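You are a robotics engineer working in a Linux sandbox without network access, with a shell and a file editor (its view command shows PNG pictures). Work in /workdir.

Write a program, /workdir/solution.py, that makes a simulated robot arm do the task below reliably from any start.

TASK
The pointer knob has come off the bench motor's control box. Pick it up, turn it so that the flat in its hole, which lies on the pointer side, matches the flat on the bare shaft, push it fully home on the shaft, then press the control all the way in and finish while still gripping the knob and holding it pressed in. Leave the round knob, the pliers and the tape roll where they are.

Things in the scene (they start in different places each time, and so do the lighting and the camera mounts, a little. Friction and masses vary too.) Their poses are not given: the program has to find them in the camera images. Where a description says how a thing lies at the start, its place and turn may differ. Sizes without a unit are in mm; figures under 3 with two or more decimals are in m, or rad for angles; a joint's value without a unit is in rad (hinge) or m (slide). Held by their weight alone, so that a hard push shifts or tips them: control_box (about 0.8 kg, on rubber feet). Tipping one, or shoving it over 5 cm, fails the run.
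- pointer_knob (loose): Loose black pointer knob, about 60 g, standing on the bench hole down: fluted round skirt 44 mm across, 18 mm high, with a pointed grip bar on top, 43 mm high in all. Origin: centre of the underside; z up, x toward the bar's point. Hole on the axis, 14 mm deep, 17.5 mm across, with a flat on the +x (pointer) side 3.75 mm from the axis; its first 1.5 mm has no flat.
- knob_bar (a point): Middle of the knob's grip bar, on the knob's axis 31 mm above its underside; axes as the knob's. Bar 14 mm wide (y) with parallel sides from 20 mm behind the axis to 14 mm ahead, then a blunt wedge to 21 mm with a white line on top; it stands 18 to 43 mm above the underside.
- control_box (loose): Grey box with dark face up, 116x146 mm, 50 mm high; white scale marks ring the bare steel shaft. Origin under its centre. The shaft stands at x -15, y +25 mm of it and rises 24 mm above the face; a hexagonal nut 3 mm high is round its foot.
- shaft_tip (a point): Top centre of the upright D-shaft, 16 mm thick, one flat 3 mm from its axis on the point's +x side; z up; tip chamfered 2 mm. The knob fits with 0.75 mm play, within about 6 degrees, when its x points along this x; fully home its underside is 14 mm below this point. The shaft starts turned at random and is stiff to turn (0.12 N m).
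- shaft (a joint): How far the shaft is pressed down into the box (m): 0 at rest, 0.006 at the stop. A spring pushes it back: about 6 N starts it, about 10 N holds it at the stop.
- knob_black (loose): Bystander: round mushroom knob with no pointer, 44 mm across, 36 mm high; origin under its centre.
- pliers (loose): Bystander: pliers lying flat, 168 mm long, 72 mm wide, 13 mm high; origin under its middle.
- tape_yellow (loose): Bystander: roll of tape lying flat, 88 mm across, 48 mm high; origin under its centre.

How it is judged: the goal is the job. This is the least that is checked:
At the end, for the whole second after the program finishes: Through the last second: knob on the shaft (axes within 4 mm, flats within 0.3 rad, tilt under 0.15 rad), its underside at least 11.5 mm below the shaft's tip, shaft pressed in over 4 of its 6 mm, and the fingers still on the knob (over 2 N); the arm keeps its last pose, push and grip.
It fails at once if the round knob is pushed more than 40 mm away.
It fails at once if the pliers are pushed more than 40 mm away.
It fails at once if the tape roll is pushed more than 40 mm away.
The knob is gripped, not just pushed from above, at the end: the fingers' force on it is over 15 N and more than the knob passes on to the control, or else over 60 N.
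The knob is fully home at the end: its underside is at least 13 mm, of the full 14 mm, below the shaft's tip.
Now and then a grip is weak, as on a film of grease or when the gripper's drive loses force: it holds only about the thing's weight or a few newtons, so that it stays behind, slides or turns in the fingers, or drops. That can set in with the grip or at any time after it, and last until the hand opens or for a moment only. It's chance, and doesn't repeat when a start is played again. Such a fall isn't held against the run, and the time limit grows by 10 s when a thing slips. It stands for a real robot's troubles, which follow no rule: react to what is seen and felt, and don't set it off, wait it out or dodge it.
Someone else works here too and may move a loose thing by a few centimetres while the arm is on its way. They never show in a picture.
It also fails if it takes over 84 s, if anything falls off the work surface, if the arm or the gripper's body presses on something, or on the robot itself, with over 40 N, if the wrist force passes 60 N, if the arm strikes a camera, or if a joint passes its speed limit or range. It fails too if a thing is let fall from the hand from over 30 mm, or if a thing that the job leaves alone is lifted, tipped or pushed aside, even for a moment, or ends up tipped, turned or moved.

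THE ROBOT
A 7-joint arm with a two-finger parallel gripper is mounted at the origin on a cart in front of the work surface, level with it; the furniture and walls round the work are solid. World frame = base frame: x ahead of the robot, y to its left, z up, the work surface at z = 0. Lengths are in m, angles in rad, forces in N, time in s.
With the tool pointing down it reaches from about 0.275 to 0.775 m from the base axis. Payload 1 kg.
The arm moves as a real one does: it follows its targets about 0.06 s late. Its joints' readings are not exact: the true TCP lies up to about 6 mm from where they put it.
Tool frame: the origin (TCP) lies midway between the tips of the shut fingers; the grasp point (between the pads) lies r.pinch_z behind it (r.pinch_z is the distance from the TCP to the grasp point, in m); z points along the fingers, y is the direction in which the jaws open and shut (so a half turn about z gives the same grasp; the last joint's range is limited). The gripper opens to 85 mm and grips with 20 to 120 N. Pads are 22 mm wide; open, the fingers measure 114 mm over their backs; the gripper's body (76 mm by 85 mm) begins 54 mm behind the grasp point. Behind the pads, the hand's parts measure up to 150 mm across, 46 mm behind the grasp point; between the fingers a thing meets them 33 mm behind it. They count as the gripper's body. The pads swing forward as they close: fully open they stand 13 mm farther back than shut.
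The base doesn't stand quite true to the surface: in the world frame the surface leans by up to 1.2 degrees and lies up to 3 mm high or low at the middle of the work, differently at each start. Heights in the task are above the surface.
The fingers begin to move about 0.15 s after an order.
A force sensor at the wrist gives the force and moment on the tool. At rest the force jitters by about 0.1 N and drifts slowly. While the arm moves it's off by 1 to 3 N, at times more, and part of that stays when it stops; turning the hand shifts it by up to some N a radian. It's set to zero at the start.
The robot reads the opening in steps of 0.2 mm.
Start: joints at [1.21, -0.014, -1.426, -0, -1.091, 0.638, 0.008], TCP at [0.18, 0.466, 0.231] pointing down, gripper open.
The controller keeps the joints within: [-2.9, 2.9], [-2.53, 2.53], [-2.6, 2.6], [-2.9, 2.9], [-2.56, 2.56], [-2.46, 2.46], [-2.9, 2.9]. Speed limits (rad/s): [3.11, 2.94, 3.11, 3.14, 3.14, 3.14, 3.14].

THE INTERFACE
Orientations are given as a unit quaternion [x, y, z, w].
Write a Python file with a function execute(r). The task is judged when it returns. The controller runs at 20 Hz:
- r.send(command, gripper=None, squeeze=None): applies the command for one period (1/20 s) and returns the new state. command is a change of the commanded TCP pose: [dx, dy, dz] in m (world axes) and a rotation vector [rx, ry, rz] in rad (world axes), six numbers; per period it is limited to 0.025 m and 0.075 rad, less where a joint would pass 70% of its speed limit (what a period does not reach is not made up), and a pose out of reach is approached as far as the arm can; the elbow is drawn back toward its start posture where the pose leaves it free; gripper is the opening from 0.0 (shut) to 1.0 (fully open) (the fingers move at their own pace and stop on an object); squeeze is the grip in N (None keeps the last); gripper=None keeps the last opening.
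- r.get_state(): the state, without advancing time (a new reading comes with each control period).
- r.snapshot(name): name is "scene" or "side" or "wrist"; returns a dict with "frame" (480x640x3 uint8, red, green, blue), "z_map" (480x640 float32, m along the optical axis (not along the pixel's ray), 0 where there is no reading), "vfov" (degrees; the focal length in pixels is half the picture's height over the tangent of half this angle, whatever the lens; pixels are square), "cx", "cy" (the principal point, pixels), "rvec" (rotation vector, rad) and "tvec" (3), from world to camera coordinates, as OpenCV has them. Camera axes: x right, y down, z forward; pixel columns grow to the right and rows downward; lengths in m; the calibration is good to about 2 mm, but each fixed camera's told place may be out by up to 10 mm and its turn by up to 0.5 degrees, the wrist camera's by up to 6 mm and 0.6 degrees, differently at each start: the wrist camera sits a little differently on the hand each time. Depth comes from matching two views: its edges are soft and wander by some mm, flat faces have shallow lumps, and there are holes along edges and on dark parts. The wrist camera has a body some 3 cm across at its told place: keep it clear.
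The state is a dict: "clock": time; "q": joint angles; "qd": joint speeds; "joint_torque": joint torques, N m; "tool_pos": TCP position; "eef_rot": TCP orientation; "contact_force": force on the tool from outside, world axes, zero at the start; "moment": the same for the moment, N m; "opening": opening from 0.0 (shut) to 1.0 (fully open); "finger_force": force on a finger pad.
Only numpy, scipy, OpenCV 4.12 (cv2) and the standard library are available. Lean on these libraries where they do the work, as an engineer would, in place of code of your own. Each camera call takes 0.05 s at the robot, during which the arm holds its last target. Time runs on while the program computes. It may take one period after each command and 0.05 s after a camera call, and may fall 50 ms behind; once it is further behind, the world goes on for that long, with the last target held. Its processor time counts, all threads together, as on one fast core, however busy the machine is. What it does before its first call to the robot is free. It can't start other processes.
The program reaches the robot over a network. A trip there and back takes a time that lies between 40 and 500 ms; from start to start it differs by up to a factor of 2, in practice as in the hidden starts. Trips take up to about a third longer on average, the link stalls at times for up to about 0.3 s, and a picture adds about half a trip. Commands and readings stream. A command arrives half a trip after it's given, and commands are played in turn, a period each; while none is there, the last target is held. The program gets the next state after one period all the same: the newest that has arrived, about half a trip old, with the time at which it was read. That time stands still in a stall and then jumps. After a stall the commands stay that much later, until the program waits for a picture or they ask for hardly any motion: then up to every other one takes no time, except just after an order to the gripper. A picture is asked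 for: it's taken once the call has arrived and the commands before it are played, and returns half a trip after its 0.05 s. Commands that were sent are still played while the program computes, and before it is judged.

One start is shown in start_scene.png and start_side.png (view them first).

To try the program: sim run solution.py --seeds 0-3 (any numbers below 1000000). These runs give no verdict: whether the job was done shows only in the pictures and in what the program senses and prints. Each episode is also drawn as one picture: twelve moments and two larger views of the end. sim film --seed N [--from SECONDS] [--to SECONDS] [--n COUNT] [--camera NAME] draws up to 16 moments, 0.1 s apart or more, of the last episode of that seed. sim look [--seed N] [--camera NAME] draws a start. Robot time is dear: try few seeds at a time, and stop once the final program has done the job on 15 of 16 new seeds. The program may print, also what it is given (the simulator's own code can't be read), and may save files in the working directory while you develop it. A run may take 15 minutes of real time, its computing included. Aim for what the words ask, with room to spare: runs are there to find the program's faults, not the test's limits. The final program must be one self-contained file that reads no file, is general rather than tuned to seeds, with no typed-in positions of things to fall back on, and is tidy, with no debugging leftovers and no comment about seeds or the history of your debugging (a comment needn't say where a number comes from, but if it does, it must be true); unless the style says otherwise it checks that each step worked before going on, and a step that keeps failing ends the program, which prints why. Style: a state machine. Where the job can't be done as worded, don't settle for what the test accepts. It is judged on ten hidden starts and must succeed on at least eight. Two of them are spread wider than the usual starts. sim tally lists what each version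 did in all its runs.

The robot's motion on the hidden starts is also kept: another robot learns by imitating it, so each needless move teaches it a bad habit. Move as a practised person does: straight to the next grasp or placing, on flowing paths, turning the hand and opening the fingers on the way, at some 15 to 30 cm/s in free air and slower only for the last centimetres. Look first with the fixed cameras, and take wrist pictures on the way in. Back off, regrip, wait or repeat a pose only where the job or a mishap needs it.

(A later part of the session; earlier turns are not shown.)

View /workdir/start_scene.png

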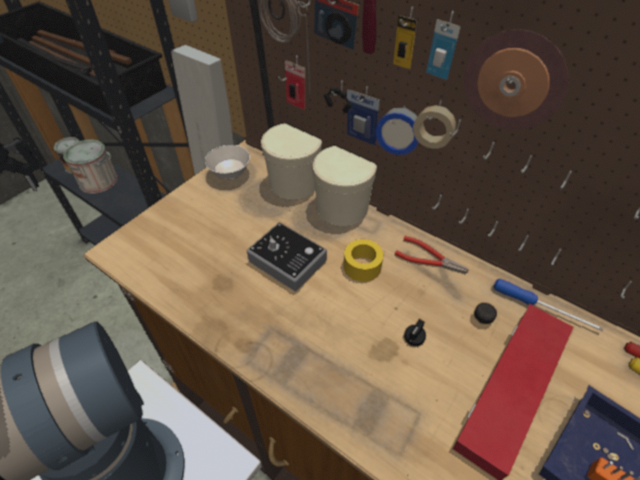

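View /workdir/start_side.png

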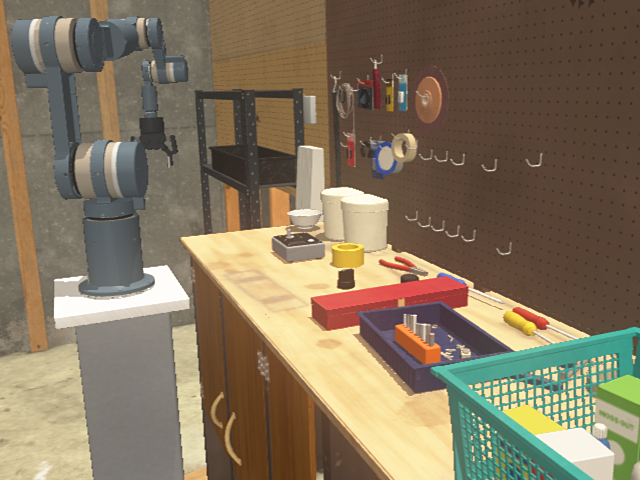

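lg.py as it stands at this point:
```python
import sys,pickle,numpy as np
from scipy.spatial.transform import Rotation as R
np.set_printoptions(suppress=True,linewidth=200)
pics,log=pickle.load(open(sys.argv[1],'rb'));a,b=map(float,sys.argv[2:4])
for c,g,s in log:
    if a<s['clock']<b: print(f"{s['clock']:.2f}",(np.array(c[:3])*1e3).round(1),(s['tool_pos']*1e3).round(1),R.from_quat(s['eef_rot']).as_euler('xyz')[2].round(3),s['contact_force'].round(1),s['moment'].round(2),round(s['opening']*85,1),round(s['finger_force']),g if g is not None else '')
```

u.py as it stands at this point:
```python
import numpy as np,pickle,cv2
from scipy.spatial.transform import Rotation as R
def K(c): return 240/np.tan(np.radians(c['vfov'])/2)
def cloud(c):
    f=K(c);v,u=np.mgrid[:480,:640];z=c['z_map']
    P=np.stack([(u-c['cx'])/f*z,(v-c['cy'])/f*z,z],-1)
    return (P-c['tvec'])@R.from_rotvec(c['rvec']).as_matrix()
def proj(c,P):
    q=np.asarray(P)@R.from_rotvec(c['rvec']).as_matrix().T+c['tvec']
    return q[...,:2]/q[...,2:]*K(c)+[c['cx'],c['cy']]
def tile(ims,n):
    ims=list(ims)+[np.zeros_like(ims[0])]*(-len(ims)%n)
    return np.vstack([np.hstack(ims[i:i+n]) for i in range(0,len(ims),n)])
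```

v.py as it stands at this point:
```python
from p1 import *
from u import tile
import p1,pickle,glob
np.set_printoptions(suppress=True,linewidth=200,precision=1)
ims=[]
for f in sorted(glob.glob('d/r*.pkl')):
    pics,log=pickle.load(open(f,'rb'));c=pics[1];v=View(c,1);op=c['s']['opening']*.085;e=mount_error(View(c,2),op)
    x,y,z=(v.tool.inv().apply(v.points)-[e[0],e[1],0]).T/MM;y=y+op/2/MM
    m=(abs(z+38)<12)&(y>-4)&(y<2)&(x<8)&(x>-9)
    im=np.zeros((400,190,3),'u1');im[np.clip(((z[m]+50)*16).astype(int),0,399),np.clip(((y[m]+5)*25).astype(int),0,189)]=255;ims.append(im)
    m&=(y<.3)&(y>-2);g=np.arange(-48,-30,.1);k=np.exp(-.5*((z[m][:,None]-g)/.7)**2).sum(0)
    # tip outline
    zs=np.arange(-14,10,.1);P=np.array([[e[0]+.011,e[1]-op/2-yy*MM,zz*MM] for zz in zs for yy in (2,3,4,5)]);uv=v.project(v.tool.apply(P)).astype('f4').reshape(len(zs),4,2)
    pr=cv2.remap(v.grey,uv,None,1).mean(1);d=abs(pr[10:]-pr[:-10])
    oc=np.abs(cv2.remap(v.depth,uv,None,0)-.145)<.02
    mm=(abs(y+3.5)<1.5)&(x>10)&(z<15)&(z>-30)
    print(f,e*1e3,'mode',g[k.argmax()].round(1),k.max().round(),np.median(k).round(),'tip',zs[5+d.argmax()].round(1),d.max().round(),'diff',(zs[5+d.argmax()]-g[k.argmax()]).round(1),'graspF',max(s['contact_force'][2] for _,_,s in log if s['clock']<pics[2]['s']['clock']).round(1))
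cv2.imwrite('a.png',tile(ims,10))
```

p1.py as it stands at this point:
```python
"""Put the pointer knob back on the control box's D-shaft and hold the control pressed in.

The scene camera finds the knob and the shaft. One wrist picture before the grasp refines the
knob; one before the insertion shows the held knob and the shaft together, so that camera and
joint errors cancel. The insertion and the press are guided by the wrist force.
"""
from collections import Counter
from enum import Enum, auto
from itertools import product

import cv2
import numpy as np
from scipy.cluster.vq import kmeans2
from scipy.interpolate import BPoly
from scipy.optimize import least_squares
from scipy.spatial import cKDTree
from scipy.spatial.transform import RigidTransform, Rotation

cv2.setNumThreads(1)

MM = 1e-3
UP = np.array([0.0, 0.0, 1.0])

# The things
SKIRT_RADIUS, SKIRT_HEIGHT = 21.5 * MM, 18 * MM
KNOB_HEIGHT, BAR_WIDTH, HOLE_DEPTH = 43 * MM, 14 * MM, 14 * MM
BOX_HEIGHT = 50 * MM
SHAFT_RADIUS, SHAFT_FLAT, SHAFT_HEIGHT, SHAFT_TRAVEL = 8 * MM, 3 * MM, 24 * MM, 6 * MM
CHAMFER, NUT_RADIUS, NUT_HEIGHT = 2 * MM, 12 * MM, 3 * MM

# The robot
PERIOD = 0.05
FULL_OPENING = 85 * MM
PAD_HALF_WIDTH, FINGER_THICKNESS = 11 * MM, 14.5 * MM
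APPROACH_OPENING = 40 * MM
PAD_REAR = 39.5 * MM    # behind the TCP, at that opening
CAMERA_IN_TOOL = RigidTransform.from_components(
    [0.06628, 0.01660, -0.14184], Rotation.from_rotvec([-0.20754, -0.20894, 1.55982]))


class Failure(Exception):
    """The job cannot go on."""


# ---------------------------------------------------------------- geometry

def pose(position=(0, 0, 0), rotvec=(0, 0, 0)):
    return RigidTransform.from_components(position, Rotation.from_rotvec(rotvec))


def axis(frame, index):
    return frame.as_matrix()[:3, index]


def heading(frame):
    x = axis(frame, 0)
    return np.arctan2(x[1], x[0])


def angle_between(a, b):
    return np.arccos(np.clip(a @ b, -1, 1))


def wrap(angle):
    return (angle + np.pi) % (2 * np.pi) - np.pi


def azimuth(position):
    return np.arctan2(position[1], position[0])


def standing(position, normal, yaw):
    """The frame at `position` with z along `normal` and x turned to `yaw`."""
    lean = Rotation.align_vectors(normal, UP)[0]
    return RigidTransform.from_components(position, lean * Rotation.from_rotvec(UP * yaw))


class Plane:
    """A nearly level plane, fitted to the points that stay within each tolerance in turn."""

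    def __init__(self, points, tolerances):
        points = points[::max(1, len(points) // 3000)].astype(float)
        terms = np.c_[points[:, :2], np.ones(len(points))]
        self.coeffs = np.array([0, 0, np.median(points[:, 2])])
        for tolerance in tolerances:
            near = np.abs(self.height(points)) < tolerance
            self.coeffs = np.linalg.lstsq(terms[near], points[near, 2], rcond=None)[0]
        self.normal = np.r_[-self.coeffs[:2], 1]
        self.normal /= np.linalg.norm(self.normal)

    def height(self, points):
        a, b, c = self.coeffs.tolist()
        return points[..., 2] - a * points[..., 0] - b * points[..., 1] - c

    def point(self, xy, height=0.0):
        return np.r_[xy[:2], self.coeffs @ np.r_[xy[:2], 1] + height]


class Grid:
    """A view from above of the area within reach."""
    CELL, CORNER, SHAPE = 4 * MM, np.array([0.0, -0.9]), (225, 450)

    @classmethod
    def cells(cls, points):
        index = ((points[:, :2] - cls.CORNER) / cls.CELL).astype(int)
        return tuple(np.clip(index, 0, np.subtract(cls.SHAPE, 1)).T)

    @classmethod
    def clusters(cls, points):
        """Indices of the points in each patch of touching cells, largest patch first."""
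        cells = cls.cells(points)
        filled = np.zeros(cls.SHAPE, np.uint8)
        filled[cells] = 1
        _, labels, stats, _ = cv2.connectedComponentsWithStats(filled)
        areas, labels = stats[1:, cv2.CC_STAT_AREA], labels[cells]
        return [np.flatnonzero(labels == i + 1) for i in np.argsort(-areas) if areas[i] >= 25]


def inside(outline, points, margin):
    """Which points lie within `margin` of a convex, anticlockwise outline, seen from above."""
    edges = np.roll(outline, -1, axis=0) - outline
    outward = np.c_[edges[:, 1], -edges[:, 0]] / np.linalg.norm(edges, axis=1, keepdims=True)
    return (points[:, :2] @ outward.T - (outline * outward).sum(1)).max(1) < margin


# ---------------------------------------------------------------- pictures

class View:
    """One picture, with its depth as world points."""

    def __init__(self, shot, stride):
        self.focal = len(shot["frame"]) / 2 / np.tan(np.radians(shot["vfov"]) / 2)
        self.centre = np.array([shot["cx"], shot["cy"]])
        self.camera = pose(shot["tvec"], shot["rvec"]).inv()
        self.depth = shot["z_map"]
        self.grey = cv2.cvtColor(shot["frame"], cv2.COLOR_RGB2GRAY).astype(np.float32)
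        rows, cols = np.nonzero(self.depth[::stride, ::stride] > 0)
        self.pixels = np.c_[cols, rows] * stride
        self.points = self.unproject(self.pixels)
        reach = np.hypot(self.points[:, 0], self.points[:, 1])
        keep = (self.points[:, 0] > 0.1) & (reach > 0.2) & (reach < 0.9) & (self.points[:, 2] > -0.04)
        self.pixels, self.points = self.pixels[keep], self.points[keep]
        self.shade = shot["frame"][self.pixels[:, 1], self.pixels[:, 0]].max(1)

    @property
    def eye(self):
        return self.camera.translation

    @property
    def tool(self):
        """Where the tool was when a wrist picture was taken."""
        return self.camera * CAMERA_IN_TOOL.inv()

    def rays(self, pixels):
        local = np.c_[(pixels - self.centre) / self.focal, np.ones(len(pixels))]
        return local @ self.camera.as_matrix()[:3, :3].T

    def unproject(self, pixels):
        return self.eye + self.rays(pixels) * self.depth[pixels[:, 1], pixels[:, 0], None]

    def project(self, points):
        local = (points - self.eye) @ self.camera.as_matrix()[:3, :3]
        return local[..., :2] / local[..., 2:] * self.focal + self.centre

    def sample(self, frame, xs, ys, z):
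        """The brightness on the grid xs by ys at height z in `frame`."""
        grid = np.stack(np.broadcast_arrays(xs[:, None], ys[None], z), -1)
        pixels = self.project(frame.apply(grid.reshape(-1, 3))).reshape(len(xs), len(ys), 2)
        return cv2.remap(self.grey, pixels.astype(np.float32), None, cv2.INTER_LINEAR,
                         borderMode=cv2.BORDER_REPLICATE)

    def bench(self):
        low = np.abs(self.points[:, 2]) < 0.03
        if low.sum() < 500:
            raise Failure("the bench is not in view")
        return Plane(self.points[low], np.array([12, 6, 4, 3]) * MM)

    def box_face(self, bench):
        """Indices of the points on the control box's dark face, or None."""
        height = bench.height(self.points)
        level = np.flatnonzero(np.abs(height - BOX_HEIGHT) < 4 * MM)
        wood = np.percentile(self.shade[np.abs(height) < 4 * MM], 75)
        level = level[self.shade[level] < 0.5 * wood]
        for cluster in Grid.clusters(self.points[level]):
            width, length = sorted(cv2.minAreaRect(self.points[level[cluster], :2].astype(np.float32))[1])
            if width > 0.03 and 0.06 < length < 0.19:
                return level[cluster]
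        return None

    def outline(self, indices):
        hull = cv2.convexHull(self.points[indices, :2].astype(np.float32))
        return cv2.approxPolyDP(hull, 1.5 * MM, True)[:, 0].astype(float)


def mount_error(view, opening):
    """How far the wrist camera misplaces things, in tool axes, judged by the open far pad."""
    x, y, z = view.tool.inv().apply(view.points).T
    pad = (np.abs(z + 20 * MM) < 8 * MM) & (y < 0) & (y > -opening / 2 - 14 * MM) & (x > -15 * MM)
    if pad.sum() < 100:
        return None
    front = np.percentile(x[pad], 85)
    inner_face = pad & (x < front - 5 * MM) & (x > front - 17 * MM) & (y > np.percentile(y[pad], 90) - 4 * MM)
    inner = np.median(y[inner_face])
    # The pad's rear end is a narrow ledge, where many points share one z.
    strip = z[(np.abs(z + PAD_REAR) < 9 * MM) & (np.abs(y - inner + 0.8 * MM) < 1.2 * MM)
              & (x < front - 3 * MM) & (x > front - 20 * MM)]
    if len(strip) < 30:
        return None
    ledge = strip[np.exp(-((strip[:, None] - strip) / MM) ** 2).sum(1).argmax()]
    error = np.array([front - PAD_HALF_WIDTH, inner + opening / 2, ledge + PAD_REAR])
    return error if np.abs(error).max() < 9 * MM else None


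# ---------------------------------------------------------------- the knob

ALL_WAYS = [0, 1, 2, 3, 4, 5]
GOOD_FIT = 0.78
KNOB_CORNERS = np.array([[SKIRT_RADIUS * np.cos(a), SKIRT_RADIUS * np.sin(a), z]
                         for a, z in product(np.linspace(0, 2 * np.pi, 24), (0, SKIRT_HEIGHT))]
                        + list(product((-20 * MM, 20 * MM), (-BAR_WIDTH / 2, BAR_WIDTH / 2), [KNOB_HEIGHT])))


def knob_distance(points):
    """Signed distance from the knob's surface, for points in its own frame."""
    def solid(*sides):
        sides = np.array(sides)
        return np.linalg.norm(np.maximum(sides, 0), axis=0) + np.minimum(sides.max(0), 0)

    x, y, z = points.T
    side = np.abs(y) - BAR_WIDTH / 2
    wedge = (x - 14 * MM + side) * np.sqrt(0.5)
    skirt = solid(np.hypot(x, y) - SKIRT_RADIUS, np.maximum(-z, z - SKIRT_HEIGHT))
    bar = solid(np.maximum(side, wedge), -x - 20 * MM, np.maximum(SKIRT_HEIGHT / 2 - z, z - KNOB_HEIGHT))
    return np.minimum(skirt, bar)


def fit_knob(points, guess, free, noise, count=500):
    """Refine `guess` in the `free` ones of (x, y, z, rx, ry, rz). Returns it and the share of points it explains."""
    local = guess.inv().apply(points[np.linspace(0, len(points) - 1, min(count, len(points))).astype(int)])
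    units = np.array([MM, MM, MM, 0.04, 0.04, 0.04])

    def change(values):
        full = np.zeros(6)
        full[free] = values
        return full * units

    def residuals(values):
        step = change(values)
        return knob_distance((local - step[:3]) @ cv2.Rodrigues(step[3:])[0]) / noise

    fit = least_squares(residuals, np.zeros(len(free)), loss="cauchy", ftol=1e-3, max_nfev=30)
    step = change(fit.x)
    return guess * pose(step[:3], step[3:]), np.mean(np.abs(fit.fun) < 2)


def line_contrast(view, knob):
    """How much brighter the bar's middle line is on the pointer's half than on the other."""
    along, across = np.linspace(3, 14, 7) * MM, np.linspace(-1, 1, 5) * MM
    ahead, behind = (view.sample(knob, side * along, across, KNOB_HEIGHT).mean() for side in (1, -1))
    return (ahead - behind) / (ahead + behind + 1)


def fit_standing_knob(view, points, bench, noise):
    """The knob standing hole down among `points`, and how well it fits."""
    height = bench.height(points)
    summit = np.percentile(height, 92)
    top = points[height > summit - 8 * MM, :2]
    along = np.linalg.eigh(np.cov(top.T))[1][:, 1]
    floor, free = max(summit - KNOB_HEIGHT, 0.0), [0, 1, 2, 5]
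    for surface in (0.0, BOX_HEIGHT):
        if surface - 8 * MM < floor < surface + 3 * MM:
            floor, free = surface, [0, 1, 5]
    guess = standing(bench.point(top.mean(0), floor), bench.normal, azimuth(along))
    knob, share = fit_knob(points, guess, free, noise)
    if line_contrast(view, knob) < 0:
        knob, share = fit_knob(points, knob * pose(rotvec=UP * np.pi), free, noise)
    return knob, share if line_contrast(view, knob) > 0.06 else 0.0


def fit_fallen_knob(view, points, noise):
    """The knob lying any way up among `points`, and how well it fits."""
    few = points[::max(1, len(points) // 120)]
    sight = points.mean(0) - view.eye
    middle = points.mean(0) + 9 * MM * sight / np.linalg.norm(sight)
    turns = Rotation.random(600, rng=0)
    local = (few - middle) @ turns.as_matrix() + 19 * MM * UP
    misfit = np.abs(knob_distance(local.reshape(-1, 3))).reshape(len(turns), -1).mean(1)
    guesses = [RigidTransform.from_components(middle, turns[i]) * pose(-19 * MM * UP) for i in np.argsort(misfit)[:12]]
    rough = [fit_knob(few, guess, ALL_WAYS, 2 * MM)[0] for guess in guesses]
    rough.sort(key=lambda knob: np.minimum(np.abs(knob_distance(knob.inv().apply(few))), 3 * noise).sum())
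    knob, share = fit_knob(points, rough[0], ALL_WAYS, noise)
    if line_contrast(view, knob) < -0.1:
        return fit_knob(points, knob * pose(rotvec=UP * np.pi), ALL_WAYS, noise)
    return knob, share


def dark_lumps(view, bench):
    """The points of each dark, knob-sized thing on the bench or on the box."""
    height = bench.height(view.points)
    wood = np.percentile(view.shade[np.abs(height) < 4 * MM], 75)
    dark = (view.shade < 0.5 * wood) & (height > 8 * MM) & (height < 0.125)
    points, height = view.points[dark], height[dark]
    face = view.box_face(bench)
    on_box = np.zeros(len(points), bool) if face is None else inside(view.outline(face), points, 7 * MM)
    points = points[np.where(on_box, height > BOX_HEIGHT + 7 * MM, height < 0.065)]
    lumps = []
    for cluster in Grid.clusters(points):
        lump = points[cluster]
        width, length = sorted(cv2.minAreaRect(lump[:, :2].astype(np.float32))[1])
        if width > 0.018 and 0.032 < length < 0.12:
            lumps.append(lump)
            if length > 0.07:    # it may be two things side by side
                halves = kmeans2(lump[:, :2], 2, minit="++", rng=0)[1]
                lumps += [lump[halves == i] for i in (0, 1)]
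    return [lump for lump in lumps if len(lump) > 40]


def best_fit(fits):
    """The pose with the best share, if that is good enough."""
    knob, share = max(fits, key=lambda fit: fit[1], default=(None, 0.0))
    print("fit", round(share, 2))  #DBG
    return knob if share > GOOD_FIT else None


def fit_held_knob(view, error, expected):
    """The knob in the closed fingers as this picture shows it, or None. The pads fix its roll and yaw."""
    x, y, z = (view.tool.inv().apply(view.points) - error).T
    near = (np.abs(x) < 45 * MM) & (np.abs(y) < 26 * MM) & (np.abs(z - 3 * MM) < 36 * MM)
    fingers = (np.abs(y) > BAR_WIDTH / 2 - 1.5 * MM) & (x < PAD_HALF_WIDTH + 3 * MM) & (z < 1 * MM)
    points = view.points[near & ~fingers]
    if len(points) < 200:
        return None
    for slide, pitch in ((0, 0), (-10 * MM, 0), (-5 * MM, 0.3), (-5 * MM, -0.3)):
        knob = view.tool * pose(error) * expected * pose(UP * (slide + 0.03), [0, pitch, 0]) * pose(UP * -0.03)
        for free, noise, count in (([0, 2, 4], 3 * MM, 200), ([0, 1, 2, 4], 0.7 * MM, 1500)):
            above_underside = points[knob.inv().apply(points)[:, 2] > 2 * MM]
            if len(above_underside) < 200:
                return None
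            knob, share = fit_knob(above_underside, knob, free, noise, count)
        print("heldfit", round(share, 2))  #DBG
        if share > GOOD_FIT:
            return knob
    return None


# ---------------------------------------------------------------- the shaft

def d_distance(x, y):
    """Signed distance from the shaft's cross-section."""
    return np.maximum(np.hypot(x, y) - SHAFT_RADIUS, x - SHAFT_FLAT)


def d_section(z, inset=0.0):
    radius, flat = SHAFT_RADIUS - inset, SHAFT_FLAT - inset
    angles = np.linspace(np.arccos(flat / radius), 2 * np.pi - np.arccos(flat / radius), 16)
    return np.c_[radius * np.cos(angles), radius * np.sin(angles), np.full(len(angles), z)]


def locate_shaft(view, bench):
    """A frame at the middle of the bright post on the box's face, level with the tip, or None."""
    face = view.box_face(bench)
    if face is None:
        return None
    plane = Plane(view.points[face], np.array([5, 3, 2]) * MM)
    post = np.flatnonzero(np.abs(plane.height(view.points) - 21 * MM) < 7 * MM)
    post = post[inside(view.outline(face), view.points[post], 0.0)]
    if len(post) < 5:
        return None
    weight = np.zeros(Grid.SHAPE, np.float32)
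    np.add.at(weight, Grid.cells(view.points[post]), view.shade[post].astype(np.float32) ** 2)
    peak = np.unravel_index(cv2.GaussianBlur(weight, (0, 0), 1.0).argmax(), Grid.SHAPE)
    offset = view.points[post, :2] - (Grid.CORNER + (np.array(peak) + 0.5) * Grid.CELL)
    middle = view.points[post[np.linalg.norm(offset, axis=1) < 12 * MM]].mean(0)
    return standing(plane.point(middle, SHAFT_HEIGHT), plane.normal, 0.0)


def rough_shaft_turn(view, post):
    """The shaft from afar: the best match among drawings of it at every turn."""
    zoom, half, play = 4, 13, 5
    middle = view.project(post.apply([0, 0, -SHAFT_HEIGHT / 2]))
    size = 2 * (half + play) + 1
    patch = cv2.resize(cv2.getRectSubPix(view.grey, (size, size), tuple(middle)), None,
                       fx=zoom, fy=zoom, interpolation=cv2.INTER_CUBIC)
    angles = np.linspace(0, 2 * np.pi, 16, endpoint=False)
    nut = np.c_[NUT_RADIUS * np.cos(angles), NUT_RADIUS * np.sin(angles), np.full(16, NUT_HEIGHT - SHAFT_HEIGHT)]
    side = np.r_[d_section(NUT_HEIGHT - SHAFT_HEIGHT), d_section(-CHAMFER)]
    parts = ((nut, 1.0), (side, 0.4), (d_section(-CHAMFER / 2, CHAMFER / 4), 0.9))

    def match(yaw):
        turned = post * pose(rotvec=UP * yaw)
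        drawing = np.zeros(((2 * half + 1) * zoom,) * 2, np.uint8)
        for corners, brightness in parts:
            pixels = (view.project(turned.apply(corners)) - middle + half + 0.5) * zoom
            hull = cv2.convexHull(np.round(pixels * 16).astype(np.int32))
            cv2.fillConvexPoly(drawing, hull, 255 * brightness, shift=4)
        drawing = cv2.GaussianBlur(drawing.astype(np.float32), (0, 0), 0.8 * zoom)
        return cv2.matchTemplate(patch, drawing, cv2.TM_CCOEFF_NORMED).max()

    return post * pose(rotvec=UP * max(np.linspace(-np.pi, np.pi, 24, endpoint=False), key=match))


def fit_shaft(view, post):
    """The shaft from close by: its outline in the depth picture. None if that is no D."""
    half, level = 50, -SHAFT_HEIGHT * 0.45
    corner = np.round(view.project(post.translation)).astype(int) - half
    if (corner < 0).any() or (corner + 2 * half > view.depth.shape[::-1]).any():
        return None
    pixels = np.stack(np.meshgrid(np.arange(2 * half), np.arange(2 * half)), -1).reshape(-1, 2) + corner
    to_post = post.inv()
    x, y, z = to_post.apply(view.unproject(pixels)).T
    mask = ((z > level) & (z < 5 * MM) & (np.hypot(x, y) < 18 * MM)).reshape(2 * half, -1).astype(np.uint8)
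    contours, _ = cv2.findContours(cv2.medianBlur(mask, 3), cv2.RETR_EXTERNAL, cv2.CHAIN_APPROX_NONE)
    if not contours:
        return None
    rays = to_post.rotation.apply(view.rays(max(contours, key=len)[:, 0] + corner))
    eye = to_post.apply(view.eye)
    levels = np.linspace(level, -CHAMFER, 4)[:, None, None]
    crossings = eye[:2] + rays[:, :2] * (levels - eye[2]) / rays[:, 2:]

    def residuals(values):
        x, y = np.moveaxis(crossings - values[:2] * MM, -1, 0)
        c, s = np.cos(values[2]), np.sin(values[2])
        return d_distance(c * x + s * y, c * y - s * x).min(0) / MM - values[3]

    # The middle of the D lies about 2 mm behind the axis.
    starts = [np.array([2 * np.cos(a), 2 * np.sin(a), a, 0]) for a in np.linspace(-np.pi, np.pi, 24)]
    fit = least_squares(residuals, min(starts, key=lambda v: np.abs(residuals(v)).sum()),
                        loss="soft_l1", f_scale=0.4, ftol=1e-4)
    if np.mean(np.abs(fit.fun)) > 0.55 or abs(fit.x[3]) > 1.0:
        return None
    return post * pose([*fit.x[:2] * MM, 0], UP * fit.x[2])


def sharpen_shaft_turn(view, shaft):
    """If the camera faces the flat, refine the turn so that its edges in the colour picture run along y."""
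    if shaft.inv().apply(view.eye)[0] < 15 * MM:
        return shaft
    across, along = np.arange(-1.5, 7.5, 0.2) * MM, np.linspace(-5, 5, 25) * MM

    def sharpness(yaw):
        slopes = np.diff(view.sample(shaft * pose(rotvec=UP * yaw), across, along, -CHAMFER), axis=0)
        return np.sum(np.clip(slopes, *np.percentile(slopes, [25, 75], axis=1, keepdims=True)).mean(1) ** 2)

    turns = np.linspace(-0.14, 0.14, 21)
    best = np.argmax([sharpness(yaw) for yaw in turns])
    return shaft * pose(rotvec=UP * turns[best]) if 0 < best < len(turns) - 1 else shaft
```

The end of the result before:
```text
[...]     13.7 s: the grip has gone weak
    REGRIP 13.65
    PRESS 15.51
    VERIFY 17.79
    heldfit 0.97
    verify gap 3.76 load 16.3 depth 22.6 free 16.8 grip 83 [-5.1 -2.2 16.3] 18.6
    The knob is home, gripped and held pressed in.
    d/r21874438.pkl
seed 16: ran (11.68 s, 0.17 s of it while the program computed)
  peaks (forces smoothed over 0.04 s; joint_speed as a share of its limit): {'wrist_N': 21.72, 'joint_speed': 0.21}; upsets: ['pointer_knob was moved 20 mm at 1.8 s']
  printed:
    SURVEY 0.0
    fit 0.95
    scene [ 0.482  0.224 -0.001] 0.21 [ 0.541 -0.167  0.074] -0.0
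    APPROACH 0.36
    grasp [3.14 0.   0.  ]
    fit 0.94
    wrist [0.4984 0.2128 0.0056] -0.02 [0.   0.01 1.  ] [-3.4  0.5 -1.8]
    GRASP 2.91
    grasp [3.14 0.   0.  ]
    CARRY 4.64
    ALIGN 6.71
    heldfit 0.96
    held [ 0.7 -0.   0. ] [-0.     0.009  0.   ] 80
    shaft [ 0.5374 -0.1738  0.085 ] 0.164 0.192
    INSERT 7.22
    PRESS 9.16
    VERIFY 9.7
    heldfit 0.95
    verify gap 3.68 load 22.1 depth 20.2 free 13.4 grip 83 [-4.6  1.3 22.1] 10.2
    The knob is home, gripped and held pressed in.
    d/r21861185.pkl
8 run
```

```bash
cd /workdir; sim film --seed 10 --from 3.0 --to 4.2 --n 4 --camera side; sim film --seed 10 --from 3.0 --to 4.2 --n 4 --camera wrist;  python3 lg.py d/r21874438.pkl 13.5 18.6 | awk 'NR%2'; ls pics | tail -20
```

```text
picture: /workdir/pics/part_0_10.png
picture: /workdir/pics/part_1_10.png
13.70 [0. 0. 0.] [408.8 158.6  75. ] 0.131 [-0.3 -6.7 23.5] [-1.17  0.13 -0.02] 13.9 15 0.2823529411764706
13.79 [0. 0. 0.] [408.8 158.6  75. ] 0.131 [-0.4 -6.5 23.4] [-1.17  0.13 -0.02] 13.9 15 
13.88 [0. 0. 0.] [408.8 158.6  75. ] 0.131 [-0.3 -6.5 23.5] [-1.17  0.13 -0.02] 13.9 15 
14.00 [0. 0. 0.] [408.8 158.6  75. ] 0.131 [-0.3 -6.6 23.6] [-1.17  0.13 -0.01] 13.9 15 
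14.09 [0. 0. 0.] [408.8 158.6  75. ] 0.131 [-0.4 -6.6 23.5] [-1.17  0.14 -0.02] 13.9 15 
14.19 [0. 0. 0.] [408.8 158.6  75. ] 0.131 [-0.4 -6.6 23.6] [-1.17  0.13 -0.02] 13.9 15 
14.29 [0. 0. 0.] [408.8 158.7  75. ] 0.131 [-0.4 -2.6 21.3] [-0.31  0.18 -0.02] 15.1 11 
14.37 [ 0.  -0.   0.7] [409.1 159.7  74.9] 0.131 [-0.8  2.1 16.8] [ 0.48  0.28 -0.01] 23.6 8 
14.48 [ 0.1 -0.   2.3] [409.  159.9  74.7] 0.131 [-0.7  0.7 20.4] [ 0.23  0.23 -0.02] 23.8 10 
14.53 [ 0.1 -0.   2.3] [409.  159.9  74.7] 0.131 [-0.7  0.6 20.3] [ 0.23  0.23 -0.01] 23.8 10 
14.70 [ 0.1 -0.   2. ] [409.  159.9  74.7] 0.131 [-0.7  0.7 20.4] [ 0.23  0.24 -0.01] 23.8 10 
14.78 [0. 0. 0.] [409.  159.9  74.7] 0.131 [-0.7  0.7 20.3] [ 0.24  0.24 -0.01] 23.8 10 0.0
14.88 [0. 0. 0.] [409.  159.9  74.7] 0.131 [-0.7  0.6 20.3] [ 0.23  0.23 -0.02] 23.8 10 
14.97 [0. 0. 0.] [409.  159.9  74.7] 0.131 [-0.7  0.6 20.3] [ 0.23  0.23 -0.02] 23.8 10 
15.07 [0. 0. 0.] [408.8 159.8  75.4] 0.131 [2.4 1.1 8.3] [ 0.32 -0.31 -0.02] 23.8 4 
15.16 [0. 0. 0.] [408.4 159.7  78.5] 0.132 [2.6 0.5 6.3] [ 0.14 -0.38 -0.02] 23.8 3 
15.28 [0. 0. 0.] [407.5 159.4  82.5] 0.133 [ 0.4 -0.4  0.5] [-0.01  0.01 -0.01] 24.1 0 
15.40 [0. 0. 0.] [406.2 158.9  83. ] 0.133 [ 0.4 -0.3  0.5] [ 0.    0.01 -0.01] 24.1 0 
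15.46 [0. 0. 0.] [406.1 158.8  83.3] 0.133 [ 0.4 -0.3  0.3] [ 0.    0.01 -0.01] 18.0 0 
15.59 [-0.   0.  -1.2] [406.5 158.2  84.3] 0.132 [ 0.2 -1.  -0.3] [-0.12  0.   -0.02] 12.4 81 
15.70 [-0.   0.  -1.2] [407.1 158.1  84.8] 0.131 [ 0.2 -0.8 -0.7] [-0.08  0.06 -0.02] 12.4 81 
15.80 [-0.   0.  -1.2] [407.1 158.   85.1] 0.131 [ 0.1 -0.4 -0.5] [-0.03  0.02 -0.02] 12.4 81 
15.85 [-0.   0.  -1.2] [407.2 157.9  85.5] 0.131 [ 0.3 -0.4 -0.4] [-0.05  0.05 -0.01] 12.4 81 
15.99 [-0.   0.  -0.7] [407.3 157.9  86.2] 0.131 [-0.3 -1.2 -0.5] [-0.13  0.11 -0.01] 12.4 81 
16.09 [-0.   0.  -0.3] [407.4 157.9  86.3] 0.131 [-0.2 -1.1 -0.6] [-0.15  0.13 -0.01] 12.4 81 
16.18 [-0.   0.  -0.1] [407.4 157.9  86.4] 0.131 [-0.3 -1.1 -0.6] [-0.15  0.13 -0.01] 12.4 81 
16.29 [-0.   0.  -0.1] [407.7 158.   86.2] 0.131 [-3.  -2.7  0.8] [-0.52  0.73 -0.  ] 12.4 81 
16.38 [-0.  0. -0.] [408.3 158.2  84.4] 0.131 [-3.1 -2.   1. ] [-0.4   0.77  0.  ] 12.4 81 
16.49 [-0.  0. -0.] [408.5 158.2  80.3] 0.13 [-3.6 -1.1  6.9] [-0.16  0.79  0.  ] 12.4 82 
16.57 [-0.  0. -0.] [408.4 158.3  78.5] 0.13 [-2.8 -1.6  8. ] [-0.21  0.66 -0.  ] 12.4 82 
16.70 [-0.  0. -0.] [408.5 158.3  78. ] 0.13 [-3.3 -2.2  8.8] [-0.28  0.76 -0.  ] 12.4 83 
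16.79 [-0.  0. -0.] [408.5 158.3  77.9] 0.13 [-3.4 -2.1  8.8] [-0.3   0.79 -0.  ] 12.4 83 
16.89 [-0.  0. -0.] [408.5 158.3  77.8] 0.13 [-3.5 -2.2  8.8] [-0.29  0.8  -0.  ] 12.4 83 
16.98 [-0.  0. -0.] [408.5 158.3  77.8] 0.13 [-3.4 -2.2  8.9] [-0.28  0.8  -0.01] 12.4 83 
17.09 [-0.  0. -0.] [408.5 158.3  77.8] 0.13 [-3.4 -2.1  8.9] [-0.29  0.8  -0.01] 12.4 83 
17.20 [-0.   0.  -0.2] [408.5 158.3  77.8] 0.13 [-3.4 -2.1  8.9] [-0.29  0.81 -0.  ] 12.4 83 
17.27 [-0.   0.  -0.1] [408.5 158.3  77.8] 0.13 [-3.5 -2.2  8.8] [-0.3   0.81 -0.  ] 12.4 83 
17.40 [-0.  0. -0.] [408.5 158.3  77.8] 0.13 [-3.6 -2.2  9. ] [-0.3   0.81 -0.  ] 12.4 83 
17.44 [-0.  0. -0.] [408.5 158.3  77.8] 0.13 [-3.5 -2.2  8.8] [-0.29  0.81 -0.  ] 12.4 83 
17.57 [-0.  0. -0.] [408.5 158.3  77.8] 0.13 [-3.5 -2.2  8.9] [-0.29  0.81 -0.  ] 12.4 83 
17.68 [-0.  0. -0.] [408.5 158.3  77.7] 0.13 [-3.6 -2.1  9. ] [-0.3   0.82 -0.  ] 12.4 83 
17.79 [-0.  0. -0.] [408.5 158.4  77.5] 0.13 [-4.6 -2.3 15.8] [-0.32  1.04 -0.  ] 12.4 83 
film_14_1.png
film_22_2.png
film_22_3.png
film_22_4.png
film_22_5.png
film_22_6.png
film_22_7.png
film_22_8.png
film_22_9.png
film_30_10.png
film_30_11.png
film_30_12.png
film_30_13.png
film_30_14.png
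film_30_15.png
film_30_16.png
film_30_9.png
look_1.png
part_0_10.png
part_1_10.png
```

View /workdir/pics/part_0_10.png

View /workdir/pics/film_30_10.png

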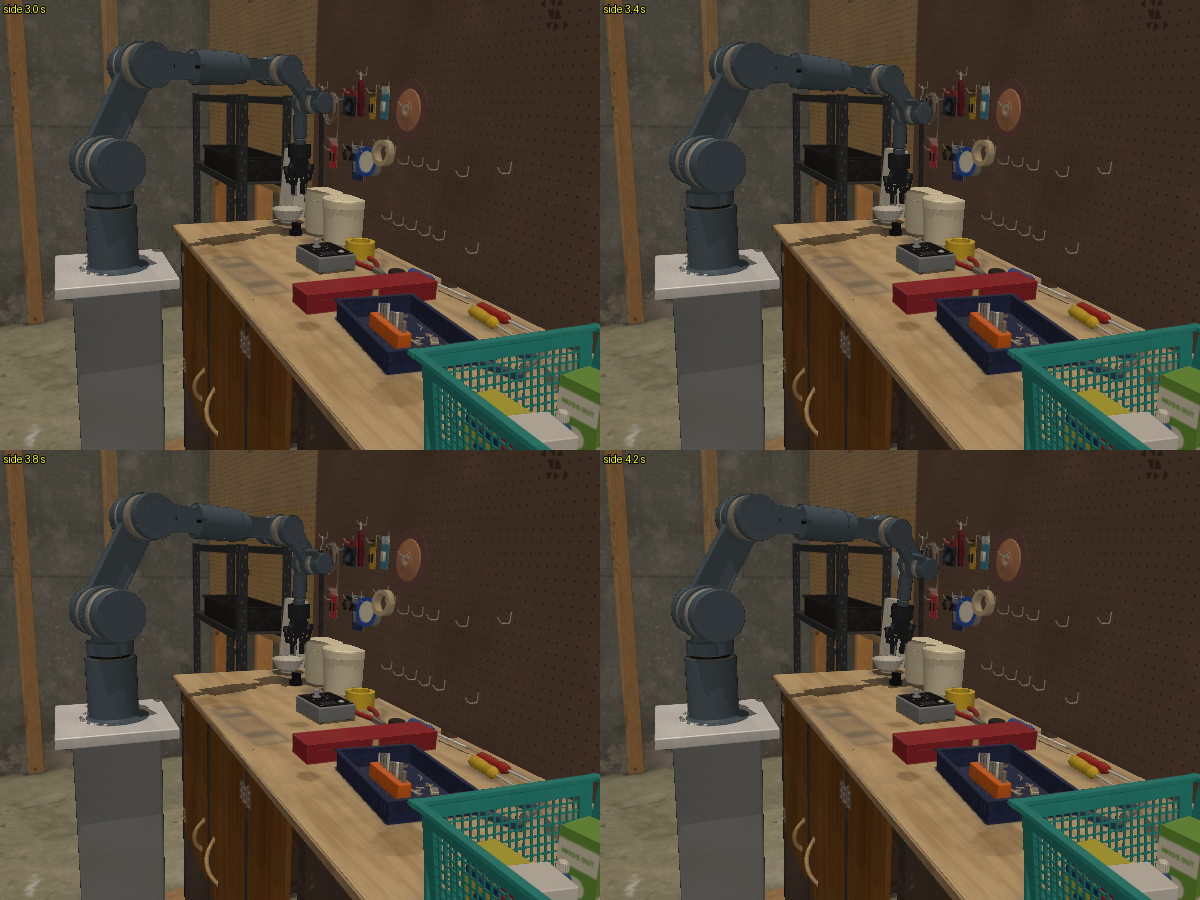

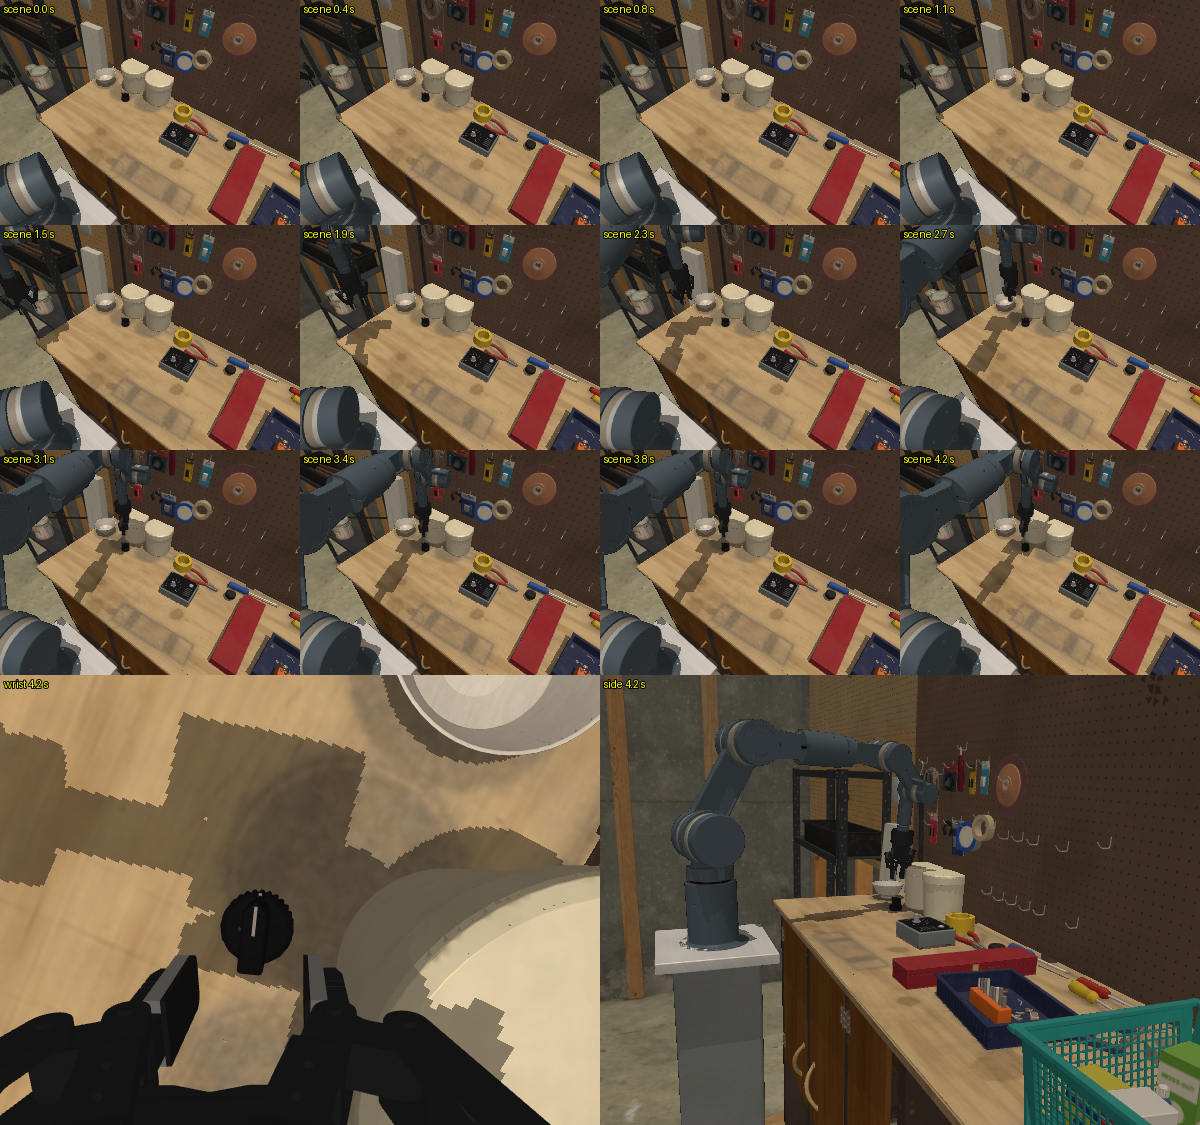

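```bash
cd /workdir; cat > v.py <<'E'
from p1 import *
from u import tile
import p1,pickle,glob
p1.print=lambda *a:None
np.set_printoptions(suppress=True,linewidth=200,precision=0)
pics,log=pickle.load(open('d/r21834771.pkl','rb'))
for c in pics[1:3]:
    v=View(c,1);x,y,z=v.tool.inv().apply(v.points).T/MM
    for z0 in range(-10,-90,-8):
        m=(abs(z-z0)<4)&(y>0)&(x>-20)
        if m.sum()>20: print(z0,np.percentile(y[m],99.5).round(),np.percentile(x[m],99).round(),end=' | ')
    print()
ims=[];seen=set()
for f in sorted(glob.glob('d/r*.pkl')):
    pics,log=pickle.load(open(f,'rb'))
    v=View(pics[0],1);b=v.bench();s=rough_shaft_turn(v,standing(locate_shaft(v,b).translation,b.normal,0))
    c=[c for c in pics if c['name']=='wrist' and c['s']['opening']<.2][0]
    w=View(c,2);sw=sharpen_shaft_turn(w,fit_shaft(w,locate_shaft(w,w.bench())))
    print(f,np.degrees([heading(s),heading(sw)]))
    u,vv=v.project(s.apply([0,0,-.012])).astype(int);ims.append(cv2.resize(pics[0]['frame'][vv-15:vv+15,u-15:u+15,::-1],None,fx=10,fy=10,interpolation=cv2.INTER_CUBIC))
    for q,c in((s,(0,0,255)),(pose(s.translation-sw.translation)*sw,(0,255,0))):
        p=(v.project(q.apply([[.012,0,0],[.025,0,0]]))-[u-15.5,vv-15.5])*10;cv2.line(ims[-1],p[0].astype(int),p[1].astype(int),c,1)
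cv2.imwrite('a.png',tile(ims,6))
E
OMP_NUM_THREADS=1 python3 v.py
```

View /workdir/a.png

```text
-10 72.0 13.0 | -18 64.0 13.0 | -26 60.0 13.0 | -34 68.0 13.0 | -42 72.0 14.0 | -50 78.0 15.0 | -58 61.0 15.0 | -66 68.0 18.0 | -74 65.0 19.0 | -82 64.0 19.0 | 
-10 33.0 22.0 | -18 50.0 22.0 | -26 41.0 21.0 | -34 71.0 13.0 | -42 70.0 15.0 | -50 62.0 15.0 | -58 50.0 15.0 | -66 60.0 19.0 | -74 61.0 19.0 | -82 61.0 19.0 | 
d/r21308189.pkl [-15.  -9.]
d/r21310721.pkl [-15.   6.]
d/r21501300.pkl [-30. -13.]
d/r21502640.pkl [-15.  14.]
d/r21503573.pkl [15. 18.]
d/r21504136.pkl [-30. -19.]
d/r21525688.pkl [-15.   2.]
d/r21527292.pkl [-15.  10.]
d/r21532853.pkl [-30. -26.]
d/r21538273.pkl [-30. -15.]
d/r21833212.pkl [-15.   2.]
d/r21834771.pkl [0. 8.]
d/r21841446.pkl [15. 18.]
d/r21857575.pkl [-105.   40.]
d/r21861185.pkl [-0. 11.]
d/r21862126.pkl [-30. -12.]
d/r21874438.pkl [-15.   7.]
```

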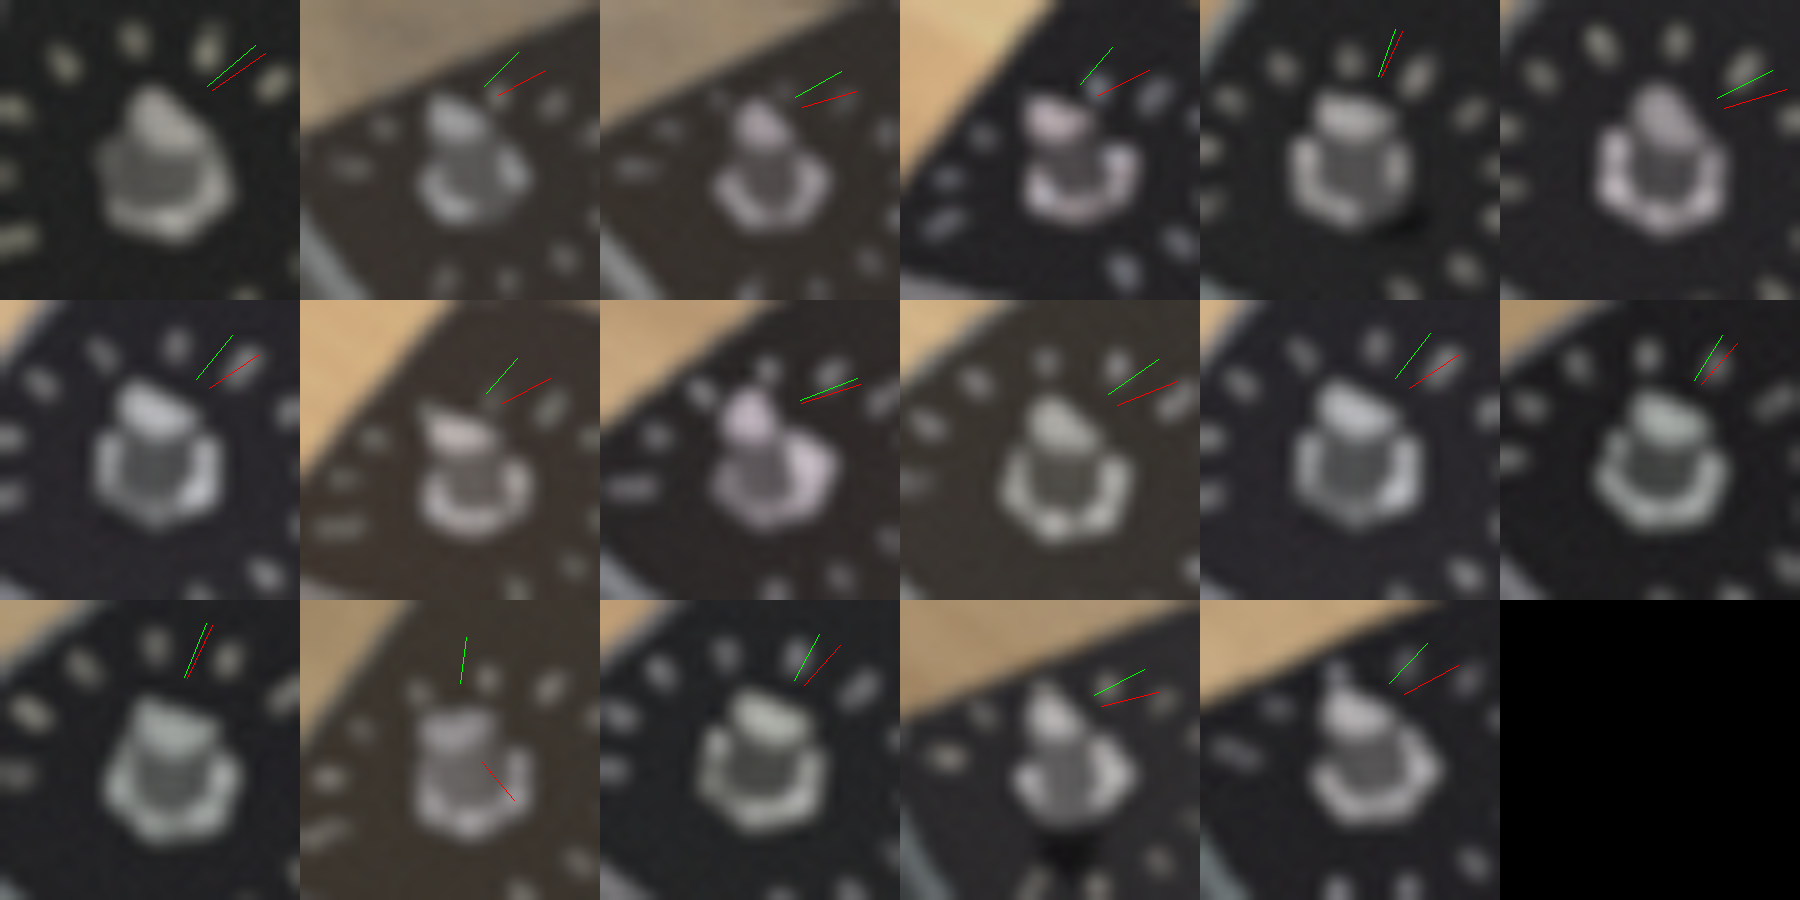

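```bash
cd /workdir; cat > ed.py <<'E'
class Ed:
    def __init__(s,f): s.f=f;s.s=open(f).read()
    def rep(s,a,b):
        assert a in s.s,a
        s.s=s.s.replace(a,b)
    def between(s,a,b,new):
        i=s.s.index(a);j=s.s.index(b,i);s.s=s.s[:i]+new+s.s[j:]
    def save(s): open(s.f,'w').write(s.s)
E
python3 - <<'E'
from ed import Ed
e=Ed('p1.py')
e.between("def rough_shaft_turn","def fit_shaft",'''def rough_shaft_turn(view, post):
    """The shaft from afar: the turn at which a drawing of nut, side and top best explains the picture."""
    zoom, half, play = 3, 12, 4
    middle = view.project(post.apply([0, 0, -SHAFT_HEIGHT / 2]))
    size = 2 * (half + play) + 1
    patch = cv2.resize(cv2.getRectSubPix(view.grey, (size, size), tuple(middle)), None,
                       fx=zoom, fy=zoom, interpolation=cv2.INTER_CUBIC)
    angles = np.linspace(0, 2 * np.pi, 16, endpoint=False)
    nut = np.c_[NUT_RADIUS * np.cos(angles), NUT_RADIUS * np.sin(angles), np.full(16, NUT_HEIGHT - SHAFT_HEIGHT)]
    side = np.r_[d_section(NUT_HEIGHT - SHAFT_HEIGHT), d_section(-CHAMFER)]
    parts = (nut, side, d_section(-CHAMFER / 2, CHAMFER / 4))

    def explained(yaw):
        frame = post * pose(rotvec=UP * yaw)
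        drawing = np.zeros(((2 * half + 1) * zoom,) * 2 + (3,), np.uint8)
        for corners, colour in zip(parts, 255 * np.eye(3)):
            pixels = (view.project(frame.apply(corners)) - middle + half + 0.5) * zoom
            cv2.fillConvexPoly(drawing, cv2.convexHull(np.round(pixels * 16).astype(np.int32)), colour, shift=4)
        layers = cv2.GaussianBlur(drawing.astype(np.float32), (0, 0), 0.8 * zoom)
        # Each part's brightness is left free, at every shift of the drawing.
        products = np.array([cv2.matchTemplate(patch, layer, cv2.TM_CCOEFF).ravel() for layer in cv2.split(layers)])
        return (products * np.linalg.solve(np.cov(layers.reshape(-1, 3).T), products)).sum(0).max()

    return post * pose(rotvec=UP * max(np.linspace(-np.pi, np.pi, 24, endpoint=False), key=explained))


''')
e.save()
E
cat > v.py <<'E'
from p1 import *
import p1,pickle,glob,inspect,itertools,time
p1.print=lambda *a:None
np.set_printoptions(suppress=True,linewidth=200,precision=2)
D=[]
for f in sorted(glob.glob('d/r*.pkl')):
    pics,log=pickle.load(open(f,'rb'))
    v=View(pics[0],1);b=v.bench();p=locate_shaft(v,b)
    c=[c for c in pics if c['name']=='wrist' and c['s']['opening']<.2][0]
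    w=View(c,2);sw=fit_shaft(w,locate_shaft(w,w.bench()));D.append((v,b,0,p,heading(sharpen_shaft_turn(w,sw))))
src=inspect.getsource(rough_shaft_turn)
for nr,ins,bl in itertools.product((11.3,12.2),(0,.25,.6),(.7,1.0)):
    g=dict(vars(p1));g['NUT_RADIUS']=nr*MM;exec(src.replace('CHAMFER / 4',f'CHAMFER*{ins}').replace('0.8 * zoom',f'{bl} * zoom'),g);t=time.time()
    e=np.degrees([wrap(heading(g['rough_shaft_turn'](d[0],standing(d[3].translation,d[1].normal,0)))-d[4]) for d in D]);print(nr,ins,bl,e.round(),e.std().round(),abs(e).mean().round(),round((time.time()-t)/len(D),3))
E
OMP_NUM_THREADS=1 python3 v.py
```

```text
11.3 0 0.7 [ -6.  -6. -17. -14.  -3.   4.  -2. -10.  -4.   0.  -2.   7.  -3. -10.   4. -18.  -7.] 7.0 7.0 0.045
11.3 0 1.0 [ -6.  -6.  -2. -14.  12.   4.  -2. -10.  -4.   0.  -2.   7.  -3. -10.   4. -18.  -7.] 7.0 7.0 0.045
11.3 0.25 0.7 [ -6.  -6. -17. -14.  -3.   4.  -2.   5.  -4.   0.  -2.   7.  -3. -10.   4. -18.  -7.] 7.0 7.0 0.045
11.3 0.25 1.0 [ -6.  -6. -17. -14.  12.   4.  -2.   5.  -4.   0.  -2.   7.  -3. -10.   4. -18.  -7.] 8.0 7.0 0.045
11.3 0.6 0.7 [  -6.   -6.  -17.  -14.   -3.    4.   -2.  -10.   -4.    0.   -2.    7.   -3. -160.    4.  -18.   -7.] 37.0 16.0 0.045
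11.3 0.6 1.0 [ -6.  -6.  -2. -14.  -3.   4.  -2. -10.  -4.   0.  -2.   7.  -3. -10.   4. -18.  -7.] 6.0 6.0 0.046
12.2 0 0.7 [ -6.  -6. -17. -14.  -3.   4.  -2. -10.  -4.   0.  -2.  -8.  -3. -10. -11. -18. -22.] 7.0 8.0 0.046
12.2 0 1.0 [ -6.  -6. -17. -14.  -3.   4. -17. -10. -19.   0. -17.  -8.  -3. -10. -11. -18. -22.] 7.0 11.0 0.045
12.2 0.25 0.7 [ -6. -21. -17. -14.  -3.   4. -17. -10. -19.   0. -17.  -8.  -3. -10. -11. -18. -22.] 8.0 12.0 0.045
12.2 0.25 1.0 [ -6. -21. -17. -14.  -3.   4. -17. -10. -19.   0. -17.  -8.  -3. -10. -11. -18. -22.] 8.0 12.0 0.046
12.2 0.6 0.7 [ -6. -21. -17. -14.  -3. -11.  -2. -10. -19.   0.  -2.   7.  -3. -10. -11. -18. -22.] 8.0 10.0 0.046
12.2 0.6 1.0 [ -6.  -6. -17. -14.  -3.   4. -17. -10. -19.   0. -17.  -8.  -3. -10. -11. -18. -22.] 7.0 11.0 0.045
```

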